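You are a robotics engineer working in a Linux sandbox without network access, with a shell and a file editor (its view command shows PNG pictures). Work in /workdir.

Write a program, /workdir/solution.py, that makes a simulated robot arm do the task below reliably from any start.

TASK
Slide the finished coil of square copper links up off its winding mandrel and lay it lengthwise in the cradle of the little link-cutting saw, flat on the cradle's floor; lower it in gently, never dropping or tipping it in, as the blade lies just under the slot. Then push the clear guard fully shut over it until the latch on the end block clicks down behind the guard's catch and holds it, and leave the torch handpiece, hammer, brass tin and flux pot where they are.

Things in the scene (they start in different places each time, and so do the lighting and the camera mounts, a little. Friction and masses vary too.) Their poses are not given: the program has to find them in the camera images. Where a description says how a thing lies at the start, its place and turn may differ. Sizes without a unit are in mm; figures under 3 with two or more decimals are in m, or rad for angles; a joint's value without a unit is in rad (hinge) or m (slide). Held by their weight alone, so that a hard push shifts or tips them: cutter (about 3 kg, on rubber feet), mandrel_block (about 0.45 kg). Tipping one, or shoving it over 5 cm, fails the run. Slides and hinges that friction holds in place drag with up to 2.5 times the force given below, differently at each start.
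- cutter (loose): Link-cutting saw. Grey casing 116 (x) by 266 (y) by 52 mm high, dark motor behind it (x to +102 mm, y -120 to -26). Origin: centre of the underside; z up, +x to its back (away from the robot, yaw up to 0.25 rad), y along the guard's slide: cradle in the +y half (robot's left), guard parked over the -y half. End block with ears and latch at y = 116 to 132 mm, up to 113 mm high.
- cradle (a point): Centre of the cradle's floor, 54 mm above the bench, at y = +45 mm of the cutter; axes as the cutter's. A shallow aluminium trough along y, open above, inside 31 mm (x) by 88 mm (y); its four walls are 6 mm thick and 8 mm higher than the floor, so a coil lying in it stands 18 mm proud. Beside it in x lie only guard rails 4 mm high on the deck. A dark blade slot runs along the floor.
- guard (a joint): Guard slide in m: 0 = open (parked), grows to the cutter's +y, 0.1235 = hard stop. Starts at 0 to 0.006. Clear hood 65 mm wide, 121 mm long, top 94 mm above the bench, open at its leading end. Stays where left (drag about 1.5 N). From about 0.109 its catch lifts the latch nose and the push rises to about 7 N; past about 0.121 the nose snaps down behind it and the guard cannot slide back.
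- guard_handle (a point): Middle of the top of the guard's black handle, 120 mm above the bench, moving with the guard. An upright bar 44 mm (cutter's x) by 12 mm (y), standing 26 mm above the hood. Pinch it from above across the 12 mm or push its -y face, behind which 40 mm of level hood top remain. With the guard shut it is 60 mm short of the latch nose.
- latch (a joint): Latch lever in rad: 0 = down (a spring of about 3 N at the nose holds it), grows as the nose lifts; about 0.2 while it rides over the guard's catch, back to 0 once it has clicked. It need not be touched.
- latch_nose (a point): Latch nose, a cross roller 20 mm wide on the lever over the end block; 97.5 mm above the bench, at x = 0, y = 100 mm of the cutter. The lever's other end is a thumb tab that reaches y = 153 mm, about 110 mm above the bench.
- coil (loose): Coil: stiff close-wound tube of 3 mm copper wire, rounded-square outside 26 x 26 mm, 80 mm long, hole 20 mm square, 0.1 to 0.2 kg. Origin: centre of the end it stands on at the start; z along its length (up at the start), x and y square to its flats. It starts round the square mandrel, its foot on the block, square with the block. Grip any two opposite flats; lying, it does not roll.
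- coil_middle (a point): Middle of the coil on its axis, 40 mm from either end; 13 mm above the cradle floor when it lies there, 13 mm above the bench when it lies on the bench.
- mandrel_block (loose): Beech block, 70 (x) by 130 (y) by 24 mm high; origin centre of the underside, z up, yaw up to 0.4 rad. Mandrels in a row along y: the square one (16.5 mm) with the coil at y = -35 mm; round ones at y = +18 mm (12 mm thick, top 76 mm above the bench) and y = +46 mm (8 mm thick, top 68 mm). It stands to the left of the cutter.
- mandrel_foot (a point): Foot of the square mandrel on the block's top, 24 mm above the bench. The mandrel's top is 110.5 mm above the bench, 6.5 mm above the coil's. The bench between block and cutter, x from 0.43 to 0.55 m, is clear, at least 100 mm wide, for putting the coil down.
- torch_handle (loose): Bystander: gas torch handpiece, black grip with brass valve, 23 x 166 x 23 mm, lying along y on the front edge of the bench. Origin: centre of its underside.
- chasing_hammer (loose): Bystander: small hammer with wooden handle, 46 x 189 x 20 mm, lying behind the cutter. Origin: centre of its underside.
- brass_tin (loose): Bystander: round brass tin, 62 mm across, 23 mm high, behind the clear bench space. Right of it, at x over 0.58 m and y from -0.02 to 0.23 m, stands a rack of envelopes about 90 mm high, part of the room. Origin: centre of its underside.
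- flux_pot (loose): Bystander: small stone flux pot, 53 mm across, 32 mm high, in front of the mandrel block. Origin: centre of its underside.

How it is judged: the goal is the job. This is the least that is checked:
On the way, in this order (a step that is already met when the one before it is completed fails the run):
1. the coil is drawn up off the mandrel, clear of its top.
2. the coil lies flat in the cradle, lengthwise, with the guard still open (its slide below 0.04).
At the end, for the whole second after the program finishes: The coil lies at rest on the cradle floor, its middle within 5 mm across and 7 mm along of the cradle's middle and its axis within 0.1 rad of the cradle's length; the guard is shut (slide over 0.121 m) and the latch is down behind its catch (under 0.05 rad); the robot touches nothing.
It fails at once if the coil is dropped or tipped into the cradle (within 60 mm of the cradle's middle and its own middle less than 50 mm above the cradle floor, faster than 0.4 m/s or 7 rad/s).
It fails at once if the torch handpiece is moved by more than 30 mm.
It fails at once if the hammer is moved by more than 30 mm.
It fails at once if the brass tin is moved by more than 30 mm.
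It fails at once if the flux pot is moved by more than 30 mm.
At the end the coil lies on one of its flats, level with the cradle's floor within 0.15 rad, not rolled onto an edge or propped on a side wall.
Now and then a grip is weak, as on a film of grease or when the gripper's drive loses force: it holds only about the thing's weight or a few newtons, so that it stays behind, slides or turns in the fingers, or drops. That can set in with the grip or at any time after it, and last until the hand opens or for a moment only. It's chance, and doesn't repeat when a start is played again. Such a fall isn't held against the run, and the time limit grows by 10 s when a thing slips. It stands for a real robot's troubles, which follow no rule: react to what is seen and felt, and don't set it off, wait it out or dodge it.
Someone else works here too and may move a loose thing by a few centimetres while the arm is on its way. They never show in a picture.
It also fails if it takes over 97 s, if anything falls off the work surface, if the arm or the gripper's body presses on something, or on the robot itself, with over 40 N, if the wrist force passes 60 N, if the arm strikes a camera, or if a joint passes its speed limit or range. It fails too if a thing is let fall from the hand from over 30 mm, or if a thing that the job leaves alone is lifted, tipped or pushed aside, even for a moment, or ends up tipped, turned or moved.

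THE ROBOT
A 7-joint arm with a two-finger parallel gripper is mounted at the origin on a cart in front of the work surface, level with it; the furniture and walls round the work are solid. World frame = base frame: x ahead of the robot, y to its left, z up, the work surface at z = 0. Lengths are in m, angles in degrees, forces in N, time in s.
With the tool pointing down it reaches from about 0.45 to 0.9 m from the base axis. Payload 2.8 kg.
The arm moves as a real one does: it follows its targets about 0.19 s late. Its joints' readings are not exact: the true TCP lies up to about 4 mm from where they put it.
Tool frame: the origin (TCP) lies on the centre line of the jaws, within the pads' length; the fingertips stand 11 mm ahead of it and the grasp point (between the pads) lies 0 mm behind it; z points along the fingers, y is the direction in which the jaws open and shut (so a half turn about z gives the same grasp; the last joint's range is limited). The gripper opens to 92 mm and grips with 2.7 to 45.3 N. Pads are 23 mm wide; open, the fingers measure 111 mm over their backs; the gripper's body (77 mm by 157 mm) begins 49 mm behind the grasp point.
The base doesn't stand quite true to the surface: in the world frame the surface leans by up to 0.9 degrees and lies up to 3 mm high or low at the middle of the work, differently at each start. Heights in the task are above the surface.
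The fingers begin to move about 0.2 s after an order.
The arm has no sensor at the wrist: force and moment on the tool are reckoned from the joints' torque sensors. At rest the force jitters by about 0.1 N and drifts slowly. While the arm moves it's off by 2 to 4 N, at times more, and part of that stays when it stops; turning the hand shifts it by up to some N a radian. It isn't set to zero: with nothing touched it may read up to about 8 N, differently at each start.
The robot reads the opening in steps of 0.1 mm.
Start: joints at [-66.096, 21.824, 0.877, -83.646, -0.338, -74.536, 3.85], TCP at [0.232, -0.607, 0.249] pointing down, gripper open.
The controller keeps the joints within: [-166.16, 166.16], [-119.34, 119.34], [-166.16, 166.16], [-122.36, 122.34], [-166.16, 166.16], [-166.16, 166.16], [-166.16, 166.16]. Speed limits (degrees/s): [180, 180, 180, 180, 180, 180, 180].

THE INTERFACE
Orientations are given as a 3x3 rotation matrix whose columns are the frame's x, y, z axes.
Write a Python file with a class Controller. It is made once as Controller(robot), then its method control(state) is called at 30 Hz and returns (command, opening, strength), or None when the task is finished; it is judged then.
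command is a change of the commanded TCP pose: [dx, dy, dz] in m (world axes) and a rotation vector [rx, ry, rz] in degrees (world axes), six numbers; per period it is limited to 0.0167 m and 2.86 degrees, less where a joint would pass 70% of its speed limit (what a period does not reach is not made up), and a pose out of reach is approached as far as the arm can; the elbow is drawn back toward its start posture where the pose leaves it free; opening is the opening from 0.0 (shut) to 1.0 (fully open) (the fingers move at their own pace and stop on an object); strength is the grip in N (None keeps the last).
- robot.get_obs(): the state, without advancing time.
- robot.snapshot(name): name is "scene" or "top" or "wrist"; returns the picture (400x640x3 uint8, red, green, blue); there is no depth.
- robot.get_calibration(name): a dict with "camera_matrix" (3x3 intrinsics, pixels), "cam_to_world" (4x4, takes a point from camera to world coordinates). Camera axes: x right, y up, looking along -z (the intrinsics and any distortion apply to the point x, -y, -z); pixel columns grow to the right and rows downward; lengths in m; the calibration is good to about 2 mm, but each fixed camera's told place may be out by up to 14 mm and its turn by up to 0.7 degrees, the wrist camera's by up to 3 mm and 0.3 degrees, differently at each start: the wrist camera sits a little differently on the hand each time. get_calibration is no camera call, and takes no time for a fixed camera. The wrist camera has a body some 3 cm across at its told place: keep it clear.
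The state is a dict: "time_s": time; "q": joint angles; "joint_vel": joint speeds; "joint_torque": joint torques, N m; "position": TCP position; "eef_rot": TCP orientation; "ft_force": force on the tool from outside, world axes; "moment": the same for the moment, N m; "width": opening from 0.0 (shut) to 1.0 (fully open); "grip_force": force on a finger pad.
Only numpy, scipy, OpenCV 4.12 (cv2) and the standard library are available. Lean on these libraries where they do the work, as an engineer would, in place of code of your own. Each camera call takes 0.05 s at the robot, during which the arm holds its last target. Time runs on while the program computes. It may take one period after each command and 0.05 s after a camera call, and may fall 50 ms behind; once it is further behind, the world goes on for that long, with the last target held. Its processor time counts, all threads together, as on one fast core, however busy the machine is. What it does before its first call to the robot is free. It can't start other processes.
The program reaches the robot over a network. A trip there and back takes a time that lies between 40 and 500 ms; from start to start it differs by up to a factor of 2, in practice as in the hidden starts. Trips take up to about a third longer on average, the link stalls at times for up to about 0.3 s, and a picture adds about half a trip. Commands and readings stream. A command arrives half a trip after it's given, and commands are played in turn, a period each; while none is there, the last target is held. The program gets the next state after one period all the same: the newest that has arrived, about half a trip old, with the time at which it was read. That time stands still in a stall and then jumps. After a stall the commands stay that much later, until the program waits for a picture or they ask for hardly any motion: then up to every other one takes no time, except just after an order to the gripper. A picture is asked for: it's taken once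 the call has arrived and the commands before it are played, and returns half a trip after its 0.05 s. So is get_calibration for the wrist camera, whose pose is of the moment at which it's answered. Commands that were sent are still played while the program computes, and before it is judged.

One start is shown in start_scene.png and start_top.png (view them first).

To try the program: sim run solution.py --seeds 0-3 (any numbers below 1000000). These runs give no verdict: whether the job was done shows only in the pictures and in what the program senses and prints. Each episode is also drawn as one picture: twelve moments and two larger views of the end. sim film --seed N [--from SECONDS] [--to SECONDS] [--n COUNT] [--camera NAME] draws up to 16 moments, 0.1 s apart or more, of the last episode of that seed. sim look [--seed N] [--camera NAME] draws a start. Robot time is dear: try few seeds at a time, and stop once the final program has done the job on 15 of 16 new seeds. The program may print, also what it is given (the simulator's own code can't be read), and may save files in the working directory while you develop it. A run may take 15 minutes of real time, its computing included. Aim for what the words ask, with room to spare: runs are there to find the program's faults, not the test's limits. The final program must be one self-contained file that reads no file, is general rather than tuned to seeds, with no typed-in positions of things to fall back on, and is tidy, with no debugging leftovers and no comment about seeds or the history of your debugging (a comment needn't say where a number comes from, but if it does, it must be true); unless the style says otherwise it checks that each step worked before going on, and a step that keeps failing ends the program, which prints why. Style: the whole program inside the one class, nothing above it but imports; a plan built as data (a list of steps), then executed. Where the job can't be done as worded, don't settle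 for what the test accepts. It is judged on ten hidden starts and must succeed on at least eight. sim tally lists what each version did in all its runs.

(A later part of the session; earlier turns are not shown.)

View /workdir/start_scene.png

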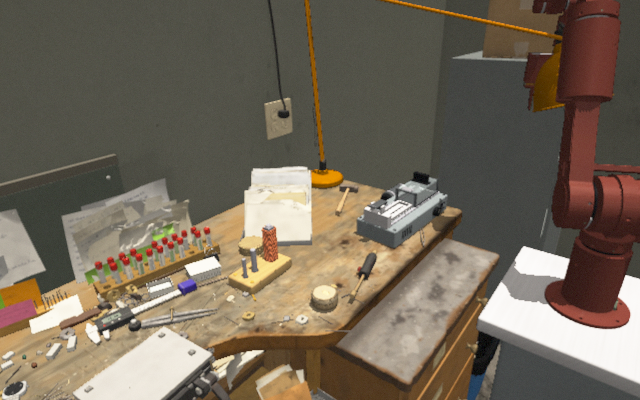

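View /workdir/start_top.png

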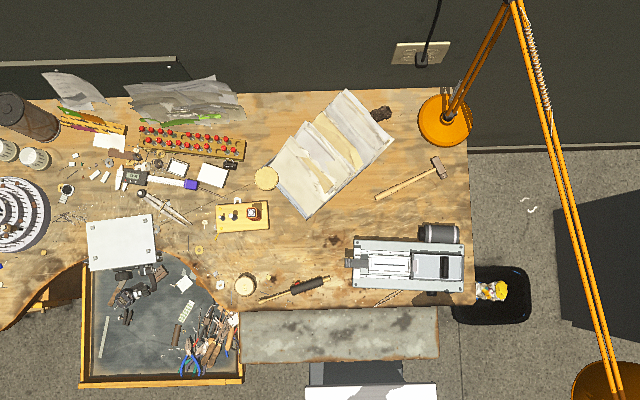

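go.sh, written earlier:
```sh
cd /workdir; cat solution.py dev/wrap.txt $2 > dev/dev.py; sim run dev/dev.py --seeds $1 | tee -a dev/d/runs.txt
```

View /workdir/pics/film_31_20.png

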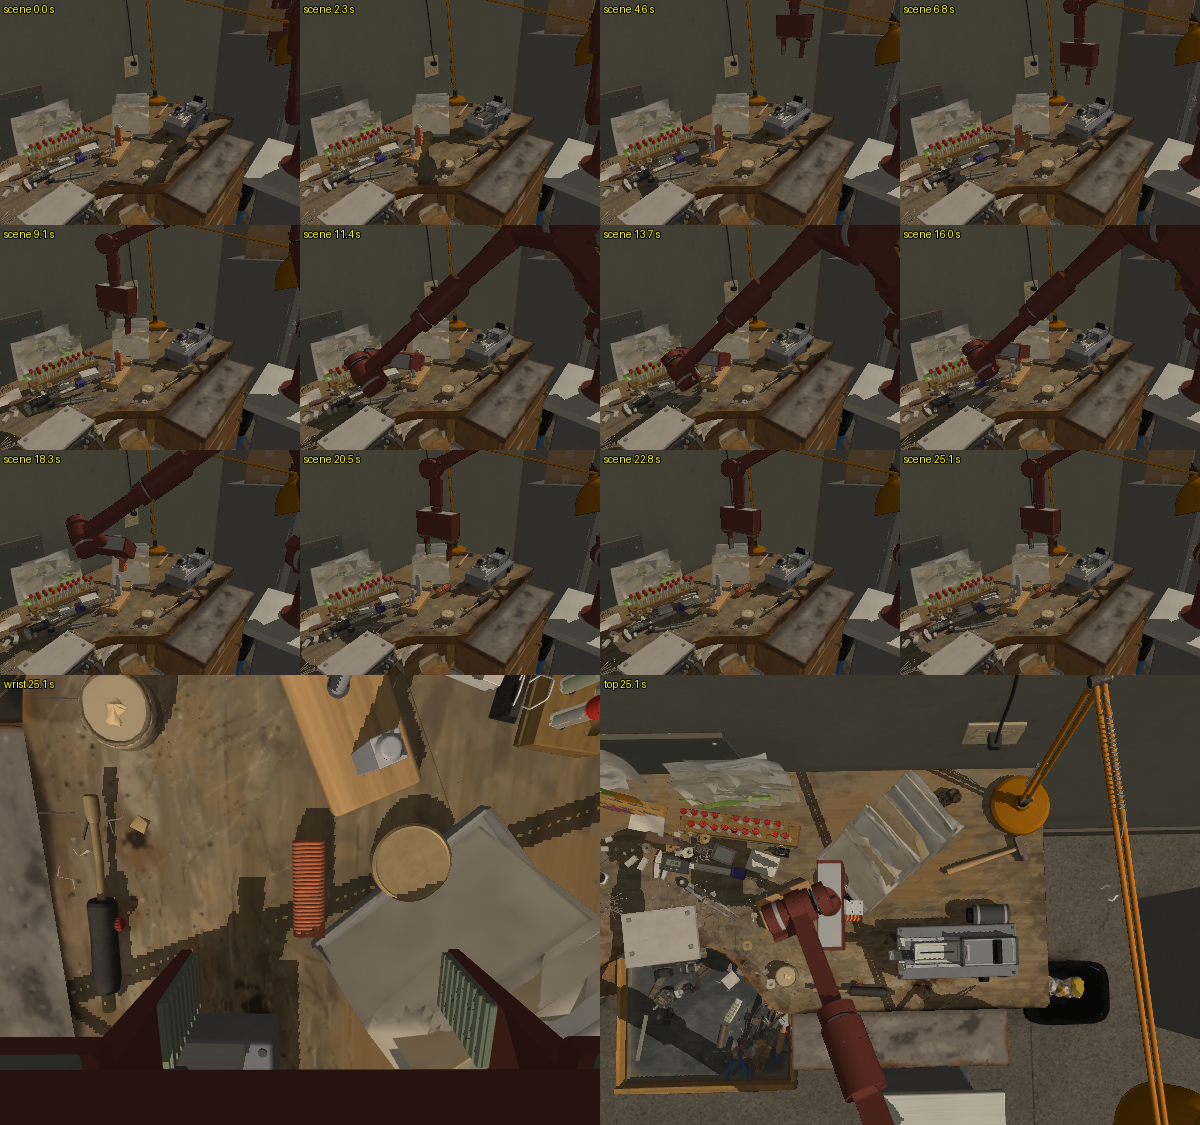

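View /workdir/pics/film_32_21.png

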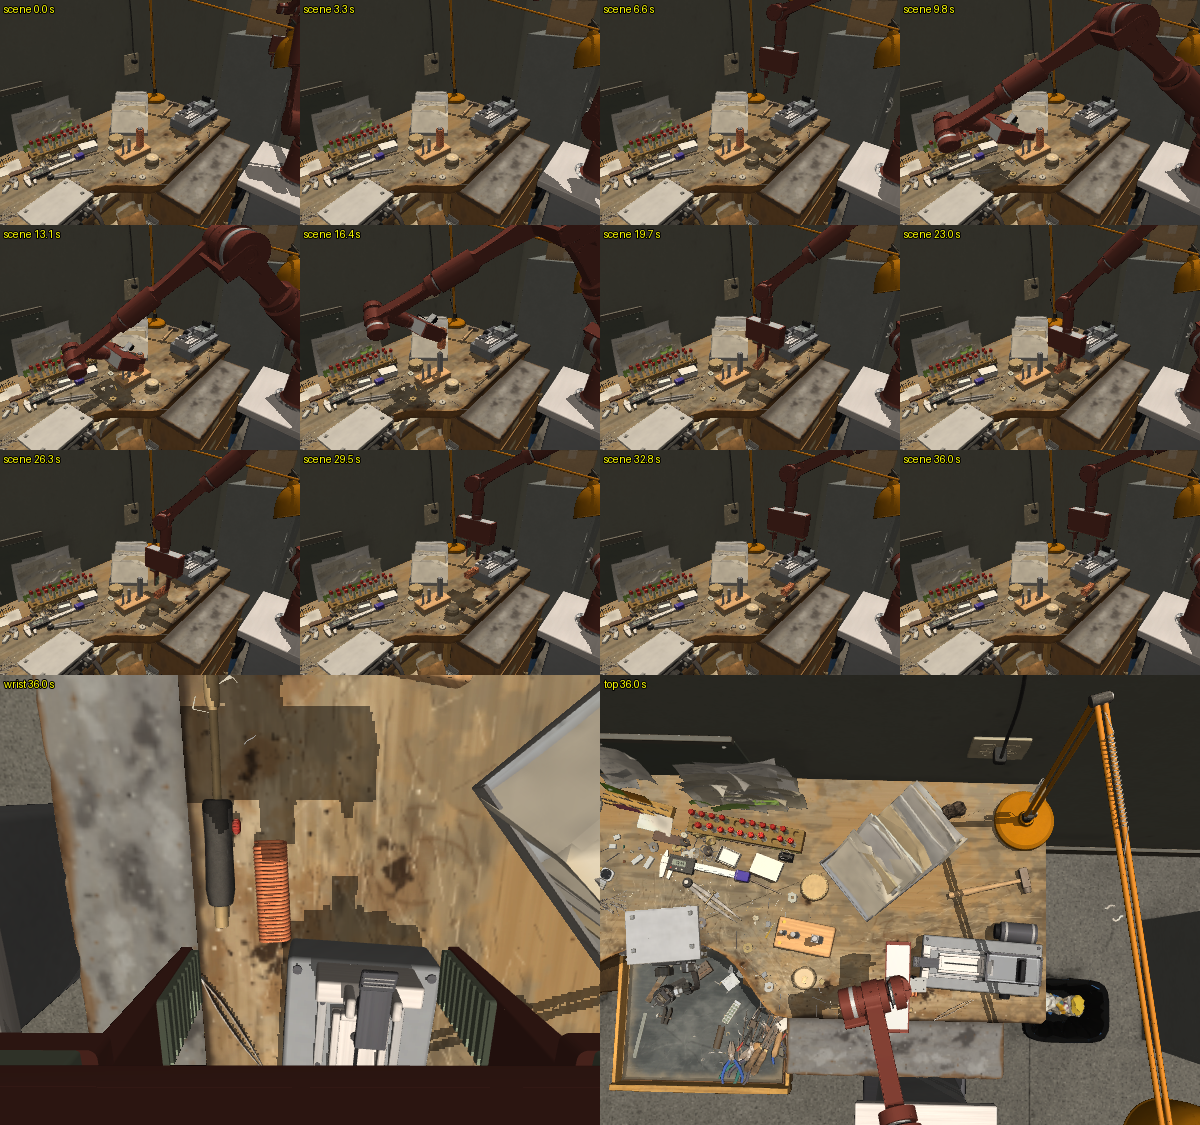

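```bash
cd /workdir && cat > dev/rack.py <<'EOF'
import pickle,cv2,numpy as np,sys
sys.path.insert(0,'.')
from solution import Controller as C
c=C.__new__(C)
out=[]
for key,idx in (('ed262547',1),('ed262547',-1),('259a59ad',1),('259a59ad',2)):
    L,V=pickle.load(open('dev/d/r_%s.pkl'%key,'rb'));v=V[idx]
    view=C.View(v['img'],v['K'],v['cam'],v['hand'],v['free'])
    row=[]
    for z in (0.0,0.09):
        im=c.rectify(view,v['img'],c.pose((0,0,z)),np.array([0.5,-0.08]),(300,400),0.001)
        for x in range(0,300,50): cv2.line(im,(x,0),(x,400),(0,255,255),1)
        for y in range(30,400,50): cv2.line(im,(0,y),(300,y),(0,255,255),1)
        row.append(im[::-1])
    out.append(np.vstack(row))
cv2.imwrite('/tmp/a.png',np.hstack(out)[...,::-1])
EOF
python3 dev/rack.py; cat dev/t3.py | head -40
```

View /tmp/a.png

```text
from dev.v import *
from dev.t1x import six
import time
c=C.__new__(C)
lay=[((469,-141,11.5),(559,250,-6)),((482,-44,13),(552,301,-4)),((469,-111,-11.5),(526,332,-18)),((502,-84,-11.5),(578,277,13)),((454,-72,-7),(493,285,-20)),((451,-54,-7),(501,339,18)),((460,-72,9),(588,272,-2)),((425,-108,-9),(518,302,-16)),
((500,-35,-14),(495,250,22)),((500,-35,14),(495,250,-22)),((430,-35,0),(500,250,0)),((490,-35,0),(580,250,0)),((490,-35,0),(500,230,0)),((425,-50,14),(520,250,0))]
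for s,k in lay:
    c.saw=c.pose((s[0]/1e3,s[1]/1e3,0),np.radians(s[2]));c.off_mandrel=False;c.block=None
    c.set_coil(c.pose((k[0]/1e3,k[1]/1e3,.064),np.radians(k[2]),np.pi/2))
    c.coil,g=c.choose_standing_grasp();a=c.to_angles(c.coil@g);print(s,k,np.degrees(a[3:5]).round(),round(c.clearance(c.coil@g,c.obstacles(False),.092)*1e3),end=' | ')
    c.held=np.linalg.inv(g);t=time.time()
    try:
        sp,h=c.choose_spot();print(six(sp)[:4],round(np.degrees(c.to_angles(h)[4])),round(c.clearance(h,c.obstacles(),.042)*1e3),round(c.distance(c.obstacles(),sp,[(-c.COIL_HALF,c.COIL_HALF)])*1e3),round(time.time()-t,2),end=' | ')
        c.coil=sp;c.coil,g=c.choose_lying_grasp();c.held=np.linalg.inv(g);h=c.cradle_hand();print(np.degrees(c.to_angles(h)[3:]).round(),round(c.reach_margin(h)*1e3),round(c.clearance(h,c.obstacles(),.042)*1e3))
    except C.Failure as e: print(e)
```

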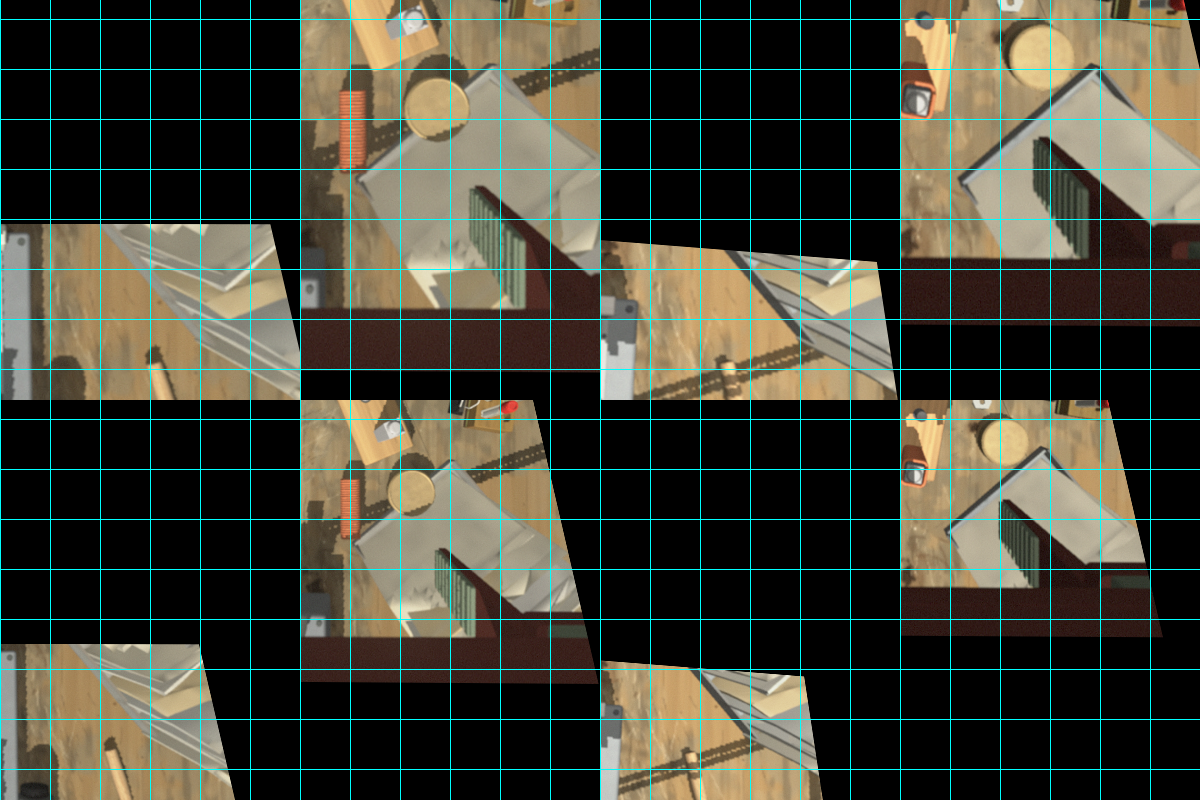

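```bash
cd /workdir && cp solution.py dev/sol_v12.py && cat > /tmp/e.py <<'EOF'
from dev.ed import *
rep('''    # The room: heights that clear the lamp and the things on the bench, and the free strip.
''','''    # The room: heights that clear the lamp and the things on the bench, the free strip, and the
    # envelope rack, which stands askew with one corner towards the robot.
''')
rep('''    RACK_BOXES = (((0.58, -0.02, 0.0), (0.66, 0.23, 0.09)), ((0.55, 0.13, 0.0), (0.58, 0.19, 0.04)))
''','''    RACK_CORNER, RACK_YAW, RACK_BOX = (0.58, 0.115, 0.0), 0.72, ((0.0, -0.18, 0.0), (0.175, 0.0, 0.09))
''')
rep("(np.eye(4), self.RACK_BOXES)]","(self.pose(self.RACK_CORNER, self.RACK_YAW), (self.RACK_BOX,))]")
between("    def choose_lying_grasp(self):","    def choose_spot(self):",'''    def choose_lying_grasp(self):
        """A grasp from above that has room here and puts the cradle within reach. For a coil that
        has fallen into an awkward place the hand may also lean further, grip near one end, or
        come in rolled, so that the closing fingers roll the coil square to them."""
        cloud = self.obstacles()
        plain = product((0.0, -0.1, -0.2, -0.3), (0.0,), ((0.0, 0.0), (0.0, 0.004), (-0.014, 0.0), (0.014, 0.0)))
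        awkward = product((0.3, 0.0, -0.3, -0.6), np.arange(-3, 4) * 0.14, ((0.0, 0.0), (-0.024, 0.0), (0.024, 0.0)))
        options = []
        for family in (plain, awkward):
            for (lean, roll, (along, up)), yaw in product(family, (0.0, np.pi)):
                coil = self.coil @ self.pose(yaw=yaw)
                square = self.hand_pose((along, 0.0, 0.0103 + up + 0.008 * abs(lean)), 0.0, lean)
                grasp = self.pose(roll=roll) @ square
                if self.reach_margin(coil @ grasp) > 0.002:
                    room = self.clearance(coil @ grasp, cloud, self.NARROW_OPENING)
                    reach = min(self.reach_margin(self.seat() @ square), 0.008)
                    cost = 0.01 * abs(lean) + 0.04 * abs(roll) + 0.5 * abs(along) + 2 * up - 0.003 * coil[1, 0]
                    options.append((min(room, 0.005) * 10 + reach * 2 - cost, room, coil, grasp))
            if any(option[1] > 0.003 for option in options):
                break
        return self.best(options, "there is no room for the fingers")

''')
rep('''        self.coil, grasp = self.choose_lying_grasp()
''','''        self.coil, grasp = self.choose_lying_grasp()
        self.opening = self.NARROW_OPENING
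''')
rep("        self.held = np.linalg.inv(grasp)\n","        self.held = self.between_pads(np.linalg.inv(grasp))\n")
rep('''        held = np.linalg.inv(view.hand) @ coil
        along = held[:3, 0]
        return self.pose(held[:3, 3] * (1, 0, 1), pitch=np.arctan2(-along[2], along[0])) @ self.POINT_DOWN
''','''        return self.between_pads(np.linalg.inv(view.hand) @ coil)

    def between_pads(self, held):
        """The nearest pose in the hand in which the coil's flats lie against the pads."""
        return self.pose(held[:3, 3] * (1, 0, 1), pitch=np.arctan2(-held[2, 0], held[0, 0])) @ self.POINT_DOWN
''')
between("    def check_grasp(self, view):","    def bench_height(self, y):",'''    def cradle_hand(self):
        """The hand's pose that puts the held coil on the cradle's floor."""
        for roll in (0.0, -0.02, -0.04, -0.06):
            hand = self.seat() @ self.pose(roll=roll) @ np.linalg.inv(self.held)
            if self.reach_margin(hand) > 0.001:
                if self.clearance(hand, self.obstacles(), self.NARROW_OPENING) == 0:
                    raise self.Failure("the hand does not fit over the cradle with this grip")
                return hand
        raise self.Failure("the cradle is out of reach with this grip")

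''')
rep("        self.check_grasp((yield from self.look_for_saw(self.at_height(hand, height))))\n",
"        view = yield from self.look_for_saw(self.at_height(hand, height))\n        self.held = self.fit_held(view)\n")
rep("            self.check_grasp(view)\n","            self.held = self.fit_held(view)\n")
rep("-0.8, 0.0)\n        saw_end","-0.8, 0.3)\n        saw_end")
save()
EOF
cat dev/ed.py; PYTHONPATH=. python3 /tmp/e.py
cat > dev/t9.py <<'EOF'
import numpy as np,time,sys,warnings
warnings.simplefilter('ignore')
sys.path.insert(0,'.')
from solution import Controller as C
c=C.__new__(C);rng=np.random.default_rng(0)
lay=[((469,-141,11.5),(559,250,-6)),((482,-44,13),(552,301,-4)),((469,-111,-11.5),(526,332,-18)),((502,-84,-11.5),(578,277,13)),((454,-72,-7),(493,285,-20)),((451,-54,-7),(501,339,18)),((460,-72,9),(588,272,-2)),((425,-108,-9),(518,302,-16)),((466,-56,1),(592,289,21)),((464,-113,-3),(512,249,-10))]
def setup(s,k):
    c.saw=c.pose((s[0]/1e3,s[1]/1e3,0),np.radians(s[2]));c.off_mandrel=False;c.block=None
    c.set_coil(c.pose((k[0]/1e3,k[1]/1e3,.064),np.radians(k[2]),np.pi/2));c.off_mandrel=True
def attempt():
    try: c.coil,g=c.choose_lying_grasp()
    except C.Failure: return 'nograsp',None
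    c.held=c.between_pads(np.linalg.inv(g))
    info=np.degrees(c.to_angles(g)[4:]).round(),round(g[0,3]*1e3),round(c.clearance(c.coil@g,c.obstacles(),.042)*1e3)
    try: c.cradle_hand();return 'direct',info
    except C.Failure: pass
    try: c.choose_spot();return 'relay',info
    except C.Failure: return 'nospot',info
setup(*lay[8]);c.coil=c.pose((.552,.191,.013),np.pi/2);t=time.time();print(attempt(),time.time()-t)
setup(*lay[9]);c.coil=c.pose((.402,.066,.015),np.pi/2);print(attempt())
from collections import Counter
n=Counter()
for i in range(200):
    setup(*lay[i%10])
    p=c.pose((rng.uniform(.39,.58),rng.uniform(c.saw[1,3]+.05,c.block[1,3]),.013),rng.uniform(0,np.pi))
    cl=c.obstacles()*(1,1,0)+(0,0,.013)
    if c.distance(cl,p,[(-c.COIL_HALF,c.COIL_HALF)])<0.001: continue
    c.coil=p;r=attempt();n[r[0]]+=1
print(n)
EOF
python3 dev/t9.py
```

```text
s=open('/workdir/solution.py').read()
def rep(a,b):
    global s
    assert s.count(a)==1,(s.count(a),a)
    s=s.replace(a,b)
def between(a,b,new):
    global s
    i=s.index(a);j=s.index(b,i);s=s[:i]+new+s[j:]
def save(): open('/workdir/solution.py','w').write(s)
('direct', (array([0., 0.]), 14, 12)) 0.06079387664794922
('direct', (array([-34., -10.]), 0, 38))
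Counter({'direct': 103, 'relay': 3, 'nograsp': 2})
```

```bash
cd /workdir && sed -i 's/cost = 0.01 \* abs(lean) + 0.04/cost = 0.035 * lean ** 2 + 0.04/' solution.py && python3 dev/t9.py && bash dev/go.sh 20 dev/dropA.txt; bash dev/go.sh 21 dev/dropB.txt
```

```text
('direct', (array([-6.,  0.]), 0, 8)) 0.0456845760345459
('direct', (array([-16., -17.]), 0, 23))
Counter({'direct': 103, 'relay': 3, 'nograsp': 2})
seed 20: ran (51.58 s, 0.88 s of it while the program computed)
  peaks (forces smoothed over 0.04 s; joint_speed as a share of its limit): {'wrist_N': 26.21, 'joint_speed': 0.33}; upsets: ['cutter was moved 26 mm at 4.8 s']
  printed:
    key ed262547
    6.0 find saw  saw 465.9 -55.7 -2.4 0.8 -0.0 0.1
    9.1 find coil  coil 591.9 288.9 57.4 21.6 90.0 0.0
    15.1 grip standing coil  coil 592.1 289.4 61.7 111.6 90.0 0.0 tcp/coil -20.0 0.0 7.5 0.0 -25.8 0.0 w 26.0
    17.6 draw coil up  tcp/coil -19.0 0.0 5.9 0.0 -25.8 0.0 w 26.0
       (test drop) 576.8 288.4 186.4 108.7 56.1 179.1
    18.8 s: could not lay the coil on the bench: it slipped out of the fingers
    21.6 find coil  coil 507.9 190.4 11.7 66.4 0.0 0.0
    26.9 grip lying coil  coil 510.6 197.0 18.5 65.3 -5.2 0.1 tcp/coil 0.0 0.0 10.3 0.0 0.0 0.0 w 25.5
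    30.4 carry coil to saw  saw 465.3 -55.6 -1.8 0.4 -0.0 0.1 tcp/coil 6.1 0.0 16.8 0.0 -5.2 0.0 w 25.5
       touch -0.3
    35.3 lower coil into cradle  coil/saw 0.1 45.2 66.7 89.8 -0.4 -0.2
    37.4 check coil's seat  saw 465.9 -55.6 -2.1 0.7 -0.0 0.1 coil/saw -0.1 46.9 65.8 89.2 0.1 0.0
    48.7 push guard shut  saw 465.9 -55.6 -2.1 0.7 -0.0 0.1
    50.2 check latch  saw 465.6 -56.4 -1.4 0.6 -0.0 0.1 slide 124.0
    50.2 s: the coil is in the cradle and the guard is latched.
    agree [23, 13, 8, 10, 12]
seed 20 drawn, picture: /workdir/pics/film_33_20.png
1 run
seed 21: ran (67.4 s, 1.12 s of it while the program computed)
  peaks (forces smoothed over 0.04 s; joint_speed as a share of its limit): {'wrist_N': 23.86, 'joint_speed': 0.69}
  printed:
    key 259a59ad
    5.6 find saw  saw 463.9 -112.7 0.3 -3.4 -0.1 0.0
    8.1 find coil  coil 513.2 248.7 62.6 80.1 90.0 0.0
    13.5 grip standing coil  coil 512.0 249.5 64.8 80.1 90.0 0.0 tcp/coil -20.0 0.0 7.5 0.0 -25.8 0.0 w 26.0
    15.9 draw coil up  tcp/coil -19.0 0.0 6.6 0.0 -25.8 0.0 w 26.0
       touch -0.8
    23.8 lay coil on bench  coil 472.0 160.0 13.7 90.0 0.0 0.0
    28.2 grip lying coil  coil 472.4 157.8 15.2 90.2 0.0 0.0 tcp/coil 0.0 0.0 10.3 0.0 0.0 0.0 w 25.8
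       (test drop) 473.5 131.2 161.6 89.9 -0.4 179.4
    30.1 s: could not carry the coil to the saw: it slipped out of the fingers
    32.7 find coil  coil 403.6 65.1 17.6 -84.0 0.0 0.0
    40.1 grip lying coil  coil 402.3 64.8 16.0 -82.7 0.0 0.0 tcp/coil 0.0 0.0 12.7 0.0 -17.2 0.0 w 27.5
       saw not found [6]
    46.4 carry coil to saw  saw 463.0 -113.3 0.1 -3.3 -0.1 0.0 tcp/coil 0.5 0.0 12.7 0.0 -17.2 0.0 w 27.5
       touch 4.0
    51.7 lower coil into cradle  coil/saw -0.5 45.8 71.1 80.3 1.5 -1.1
    53.8 check coil's seat  saw 463.7 -113.6 -0.4 -3.4 -0.1 0.0 coil/saw -2.8 45.3 69.9 90.2 0.0 0.1
    64.4 push guard shut  saw 463.7 -113.6 -0.4 -3.4 -0.1 0.0
    65.9 check latch  saw 463.8 -113.5 1.7 -3.6 -0.1 0.0 slide 123.8
    65.9 s: the coil is in the cradle and the guard is latched.
    agree [24, 6, 11, 8, 8, 15]
seed 21 drawn, picture: /workdir/pics/film_34_21.png
1 run
```

```bash
cd /workdir && python3 -m dev.v 259a59ad && python3 -m dev.f 259a59ad 32 47 12
```

View /tmp/a.png

```text
32.01 find the coi [430.   78.7 195. ] [449.7  71.2 195.8] [-4.3 -0.8 -0.1] 92 92.0 0.0
32.42 find the coi [430.   78.7 195. ] [430.1  78.9 195.1] [-3.5 -0.3  1.2] 92 92.0 0.0
33.23 grip the lyi [429.3  79.6 192.3] [430.   78.8 194.8] [-3.6 -0.   0.3] 42 90.2 0.0
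33.62 grip the lyi [428.3  80.9 187.9] [429.3  79.2 191.6] [-3.8  0.7  0. ] 42 42.1 0.0
34.02 grip the lyi [427.4  82.3 183.4] [428.6  76.2 187.2] [-3.4  1.6  0.2] 42 41.9 0.0
34.42 grip the lyi [426.4  83.7 179. ] [427.4  79.6 183.3] [-2.8  1.3 -0.9] 42 41.9 0.0
34.83 grip the lyi [425.5  85.  174.6] [425.   79.5 177.9] [-2.3  0.4 -0.3] 42 41.9 0.0
35.22 grip the lyi [424.5  86.4 170.2] [425.   83.9 173.3] [-2.2  0.6 -0.2] 42 41.9 0.0
35.62 grip the lyi [423.6  87.7 163.6] [424.2  86.7 168.8] [-1.4  0.3  0.7] 42 41.9 0.0
36.02 grip the lyi [423.4  88.   99. ] [423.7  88.4 154.5] [-2.9 -0.   0.5] 42 41.9 0.0
36.42 grip the lyi [423.4  88.   94.1] [424.3  86.2  99.7] [-2.3  0.3 -0.1] 42 41.9 0.0
37.06 grip the lyi [422.8  88.   93.3] [423.3  88.3  94.1] [-1.8  0.1  1.3] 42 41.9 0.0
37.45 grip the lyi [414.5  77.9  64.7] [421.7  86.9  90.4] [-2.5 -0.2  1.6] 42 41.9 0.0
37.86 grip the lyi [410.3  71.7  47.2] [413.3  76.4  59.7] [-2.1 -0.7 -0.1] 42 41.9 0.0
38.26 grip the lyi [410.3  71.7  47.2] [410.6  71.3  47.7] [-1.2  0.  -0.5] 42 41.9 0.0
38.89 grip the lyi [407.4  67.3  34.9] [410.1  70.8  46.1] [-0.7  0.3 -0.4] 42 41.9 0.0
39.28 grip the lyi [405.8  65.3  28.2] [406.9  66.7  33.1] [-1.7 -0.3  0.3] 42 41.9 0.0
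39.67 grip the lyi [405.8  65.3  28.2] [405.9  65.3  28.3] [-1.8 -0.7 -0.9] 0 41.9 0.0
40.08 carry the co [405.8  65.3  30. ] [405.8  65.2  28.2] [-1.8 -0.1  2.2] 0 27.5 33.6
40.49 carry the co [405.8  65.2  81.5] [403.2  63.6  34.8] [-2.9  0.6 -2. ] 0 27.5 33.3
40.89 carry the co [405.8  65.2 145.4] [405.2  63.8  91.7] [-1.1 -0.4 -1.9] 0 27.5 33.3
41.28 carry the co [412.1  51.4 164.8] [405.9  63.6 149.5] [-2.  -0.4 -1.9] 0 27.5 33.3
41.69 carry the co [421.3  31.1 163. ] [414.4  47.4 165.4] [-2.8  0.5 -2.3] 0 27.5 33.3
42.09 carry the co [430.6  10.8 161.1] [423.1  28.5 163.8] [-2.7  0.6 -0.7] 0 27.5 33.3
42.49 carry the co [439.9  -9.5 159.3] [426.7  11.  155.6] [-1.4  1.6 -1.3] 0 27.5 33.3
42.89 carry the co [449.1 -29.8 157.5] [437.4  -8.  158. ] [-2.8  1.5 -1.5] 0 27.5 33.3
43.29 carry the co [458.4 -50.1 155.6] [443.6 -28.6 154.6] [-3.8  1.7 -2.1] 0 27.5 33.3
43.68 carry the co [466.1 -67.  154.1] [453.1 -50.3 155.3] [-3.7  1.4 -1.6] 0 27.5 33.3
44.08 carry the co [466.5 -67.8 154. ] [461.5 -65.2 154.3] [-4.2  0.8 -1.6] 0 27.5 33.3
44.49 carry the co [466.5 -67.8 154. ] [464.  -63.8 153.3] [-4.   0.8 -1.3] 0 27.5 33.3
45.17 carry the co [482.4 -66.4 173.9] [463.9 -63.5 153.3] [-3.5  0.1 -1.5] 0 27.5 33.3
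45.58 carry the co [491.5 -67.8 184. ] [486.  -66.9 177.7] [-3.2  0.4 -1.5] 0 27.5 33.3
45.97 carry the co [491.5 -67.8 184. ] [491.5 -67.8 184.2] [-3.9  1.2 -1.8] 0 27.5 33.3
46.71 lower the co [478.2 -67.9 184. ] [491.  -67.7 183.8] [-4.1  0.7 -1.9] 0 27.5 33.3
```

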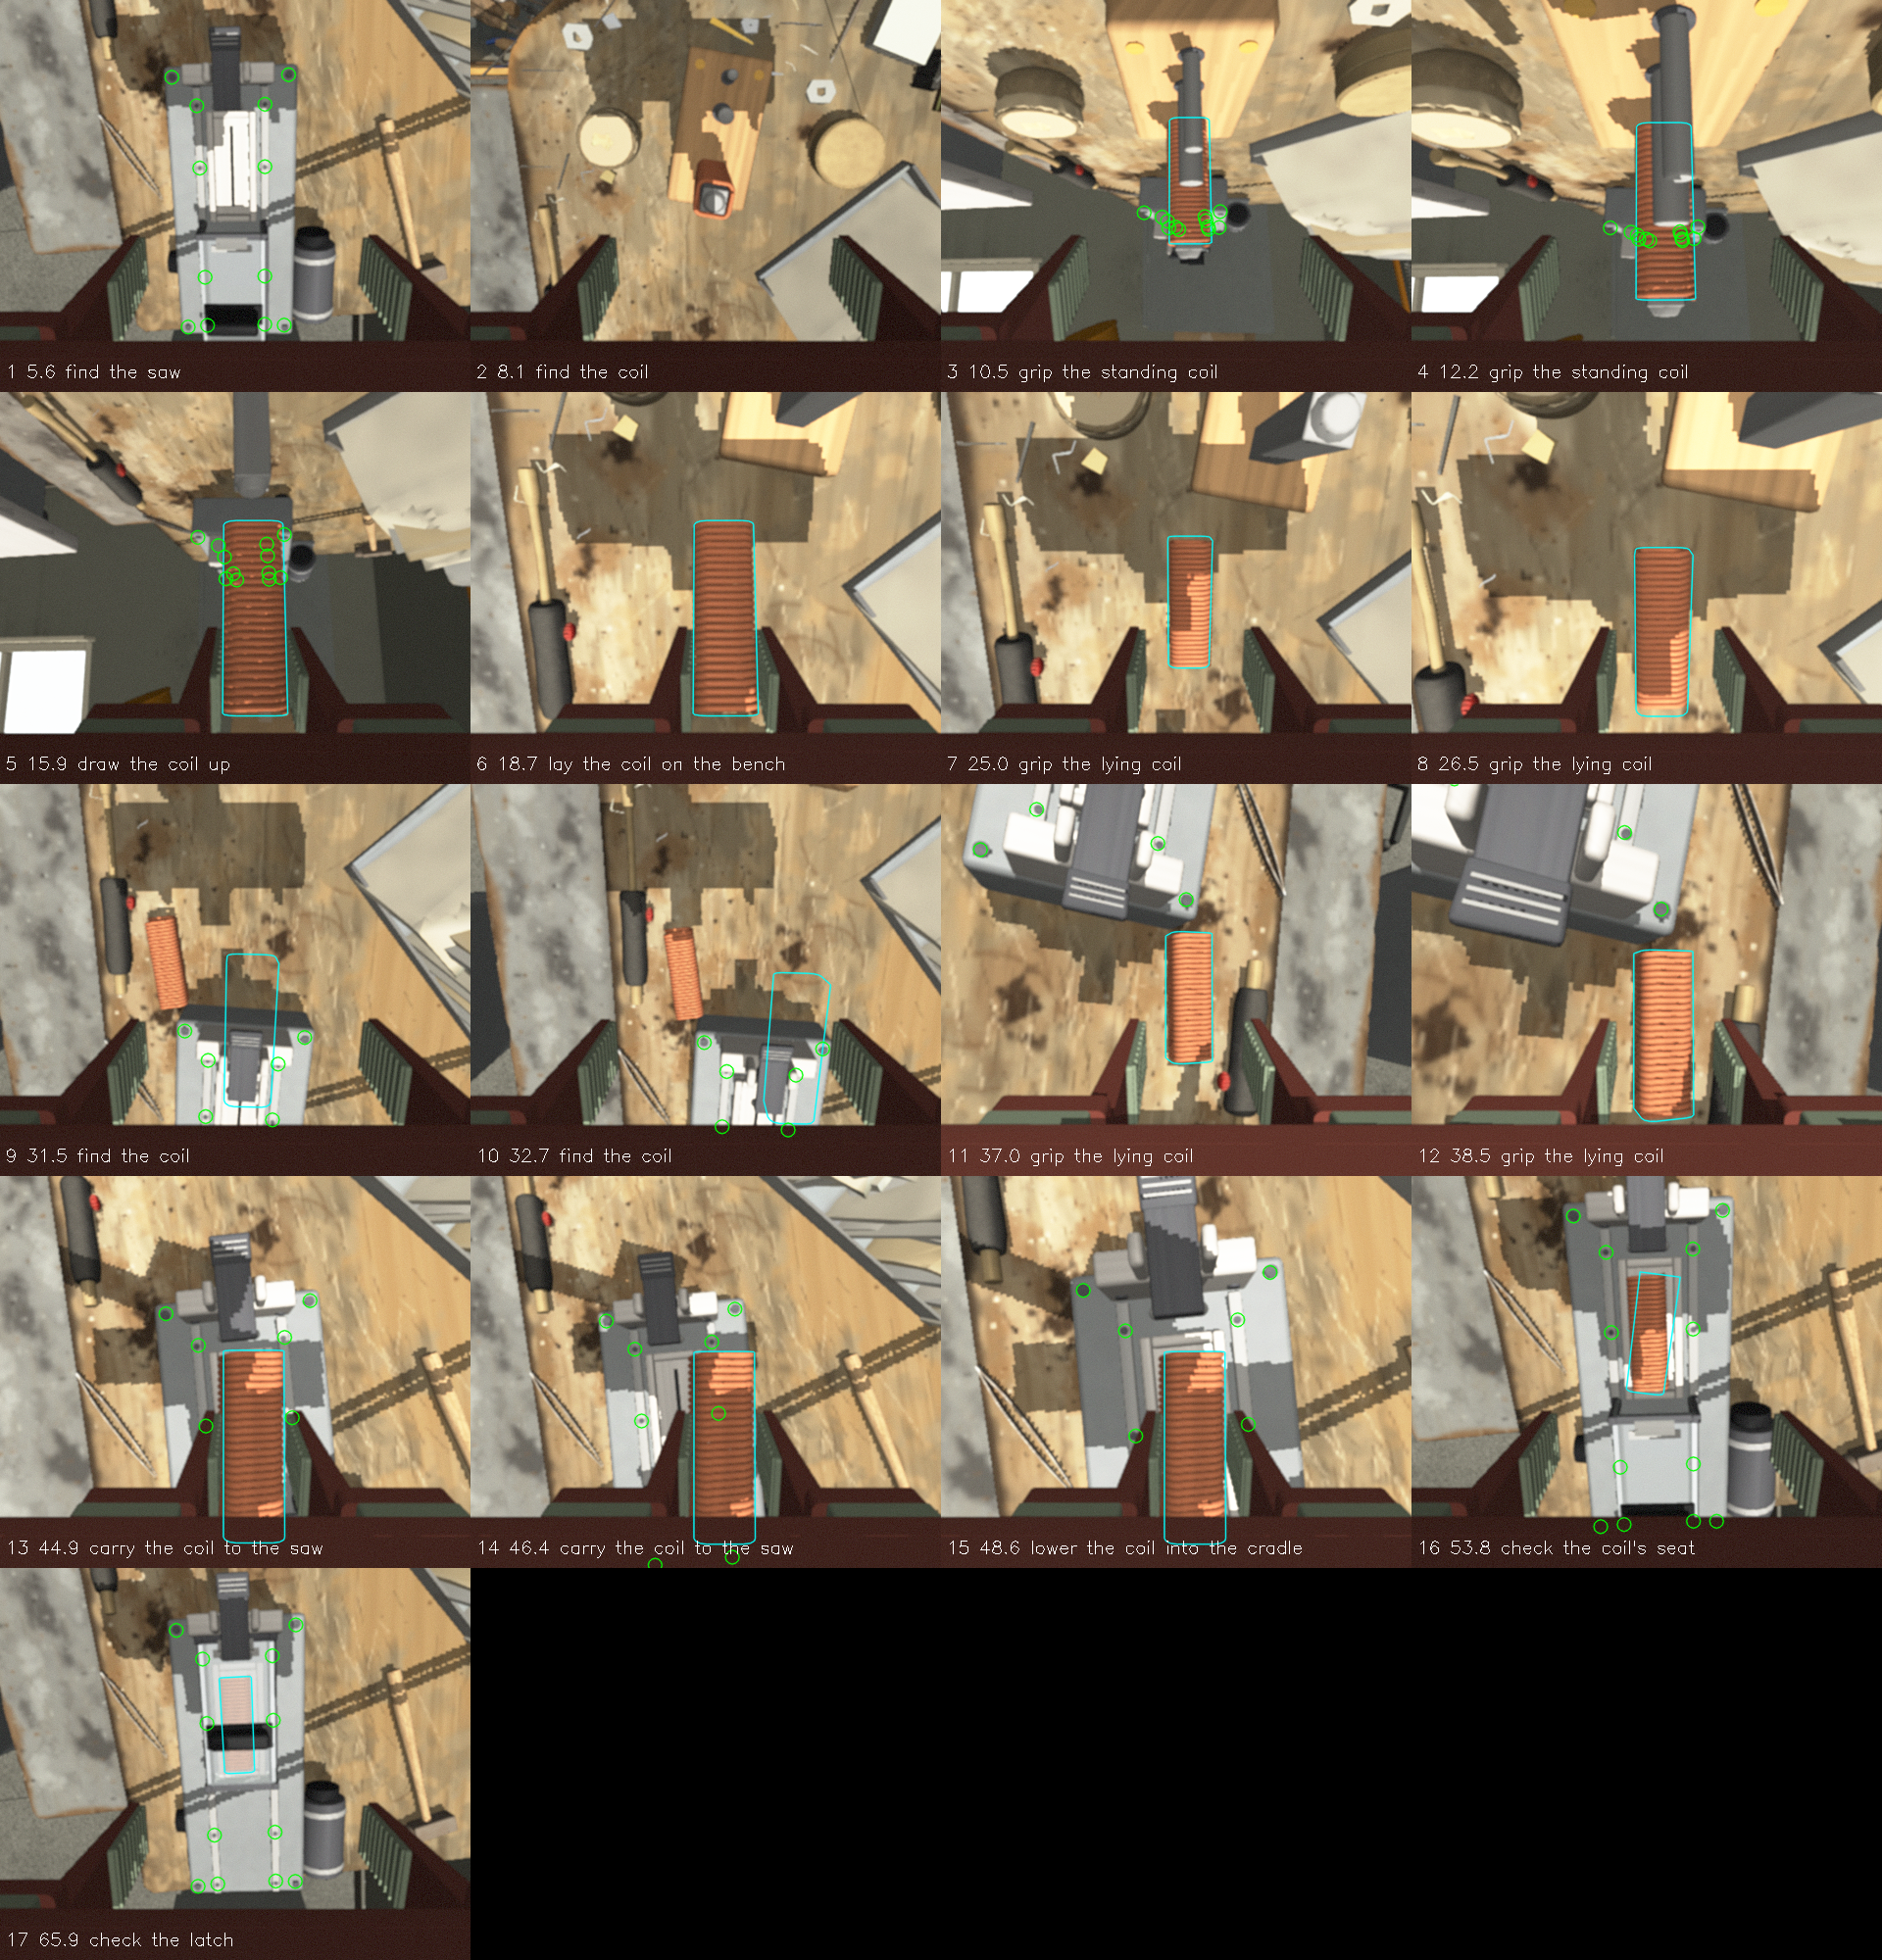

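```bash
cd /workdir && cat > dev/t10.py <<'EOF'
import pickle,cv2,numpy as np,sys,glob,warnings
warnings.simplefilter('ignore')
sys.path.insert(0,'.')
from solution import Controller as C
c=C.__new__(C)
L,V=pickle.load(open('dev/d/r_259a59ad.pkl','rb'))
for n,st,tg,o in L[::15]:
    if 33<st['time_s']<46:
        c.state=st;print('%.1f'%st['time_s'],np.round(st['q']),np.degrees(tg[3:]).round(),np.degrees(c.to_angles(c.hand())[3:]).round())
ims=[]
for key in 'ad7b33ab 719314fa 17cf46bc 0553df17 e8494abe 20e5c9c3 dd9eb586 15d32320 69c577a8 56915898 ed262547 259a59ad'.split():
    L,V=pickle.load(open('dev/d/r_%s.pkl'%key,'rb'))
    errs=[]
    for v in V[1:]:
        i=np.argmin([abs(l[1]['time_s']-v['st']['time_s']) for l in L]);errs.append(np.degrees(c.to_angles(v['hand'])[3:]-L[max(i-3,0)][2][3:]))
    print(key,'max angle err',np.abs(errs).max(0).round(2),end=' ')
    for v in V:
        if 'seat' in v['step']:
            view=C.View(v['img'].astype('f4'),v['K'],v['cam'],v['hand'],v['free'])
            c.saw=v['saw'];c.off_mandrel=True;c.guard_pushed=False;c.update_saw(view)
            coil=c.recognise_coil(view,c.seat())
            r=[]
            for s in (0.25,-0.25):
                f=c.fit_outline([view],coil@c.pose(roll=s),(0.005,0.005,0,0.5,0,0.05),(6,3,2));r.append(round(float(np.arcsin(f[2,1])),2))
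            print((np.linalg.inv(c.seat())@coil)[:3,3].round(4)*1e3,r,end=' ')
            ims.append(cv2.resize(v['img'][90:330,260:380],None,fx=2,fy=2))
    print()
cv2.imwrite('/tmp/a.png',np.hstack(ims[-6:])[...,::-1])
EOF
python3 dev/t10.py; grep -B1 "lower coil" dev/d/runs.txt | grep touch | tr -d '\n'
```

View /tmp/a.png

```text
33.3 [  28.    2.  -12. -115.    1.  -62.  -71.] [67. -2. -2.] [86. -0. -1.]
33.9 [  29.   -0.  -13. -118.   -1.  -57.  -40.] [36. -5. -5.] [57. -3. -4.]
34.4 [  33.   -2.  -13. -121.   -8.  -54.   -0.] [ 5. -8. -8.] [25. -6. -7.]
34.9 [  37.    0.  -13. -121.  -15.  -56.   39.] [-27. -11. -12.] [-5. -9. -9.]
35.4 [  38.    6.  -12. -118.  -17.  -64.   73.] [-58. -14. -15.] [-36. -12. -12.]
35.9 [  38.   13.  -13. -111.  -12.  -73.   99.] [-79. -16. -17.] [-67. -15. -15.]
36.4 [  36.   20.  -13. -111.   -8.  -69.  108.] [-79. -16. -17.] [-79. -17. -17.]
37.1 [  35.   21.  -13. -111.   -8.  -68.  109.] [-79. -16. -17.] [-79. -17. -17.]
37.6 [  35.   22.  -13. -113.   -9.  -66.  108.] [-78. -16. -17.] [-78. -17. -17.]
38.1 [  35.   24.  -13. -116.   -9.  -62.  108.] [-78. -16. -17.] [-78. -17. -17.]
38.8 [  35.   24.  -13. -116.   -9.  -61.  108.] [-78. -16. -17.] [-78. -17. -17.]
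39.3 [  34.   25.  -13. -117.   -9.  -59.  108.] [-78. -16. -17.] [-78. -17. -17.]
39.8 [  34.   25.  -13. -117.   -9.  -59.  108.] [-78. -16. -17.] [-78. -17. -17.]
40.3 [  34.   25.  -13. -117.   -9.  -59.  108.] [-78. -17. -17.] [-78. -17. -17.]
40.8 [  35.   20.  -14. -115.   -9.  -65.  107.] [-78. -17. -17.] [-78. -17. -17.]
41.3 [  36.   14.  -14. -113.  -11.  -74.  105.] [-59. -17. -15.] [-75. -17. -17.]
41.8 [  38.    7.  -14. -119.  -20.  -65.   85.] [-27. -17. -12.] [-49. -17. -14.]
42.3 [  76.    9.  -56. -122.  -15.  -49.   51.] [  4. -17.  -9.] [-18. -16. -11.]
42.8 [  86.   17.  -78. -122.   13.  -39.   -7.] [ 36. -17.  -5.] [ 10. -16.  -8.]
43.3 [  55.    8.  -58. -120.   21.  -43.  -55.] [ 67. -17.  -2.] [ 40. -16.  -5.]
43.8 [  29.   15.  -45. -112.   31.  -59. -103.] [ 87. -17.  -0.] [ 71. -16.  -2.]
44.3 [  21.   17.  -39. -109.   30.  -63. -113.] [ 87. -17.  -0.] [ 81. -16.  -1.]
45.1 [  18.   15.  -34. -109.   28.  -62. -111.] [ 87. -17.  -0.] [ 82. -16.  -1.]
45.6 [  15.   15.  -32. -105.   27.  -65. -109.] [ 87. -17.  -0.] [ 82. -16.  -1.]
ad7b33ab max angle err [0.16 0.11 0.31] [ 0.3 -0.8 -1.5] [0.12, -0.19] 
719314fa max angle err [0.16 0.14 0.2 ] [1.1 1.4 0.4] [-0.17, 0.06] 
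17cf46bc max angle err [0.38 0.37 0.55] [ 2.5 -0.3 -2.6] [-0.7, 0.17] 
0553df17 max angle err [0.48 0.2  0.45] [ 2.1  0.7 -2.5] [0.09, -0.16] 
e8494abe max angle err [0.21 0.04 0.11] [ 1.1  1.3 -0.7] [-0.6, 0.51] 
20e5c9c3 max angle err [0.42 0.32 0.6 ] [ 1.2 -1.  -2.4] [-0.32, 0.6] 
dd9eb586 max angle err [0.07 0.13 0.29] [ 1.1 -0.  -1.1] [-0.63, 0.6] 
15d32320 max angle err [0.35 0.16 0.52] [ 1.5 -0.4 -0.9] [-0.13, -0.07] 
69c577a8 max angle err [0.08 0.09 0.24] [ 1.   0.1 -0.9] [-0.49, 0.62] 
56915898 max angle err [0.45 0.07 0.46] [ 1.5 -0.9 -1. ] [0.07, -0.17] 
ed262547 max angle err [0.34 0.19 0.49] [ 1.9  0.1 -1.2] [0.1, -0.18] 
259a59ad max angle err [5.13 0.93 1.16] [0.3 2.8 2.9] [-0.48, 0.58] 
       touch -0.9       touch 0.6       touch -1.7       touch -0.2       touch -0.7       touch -0.4       touch -0.3       touch 4.0
```

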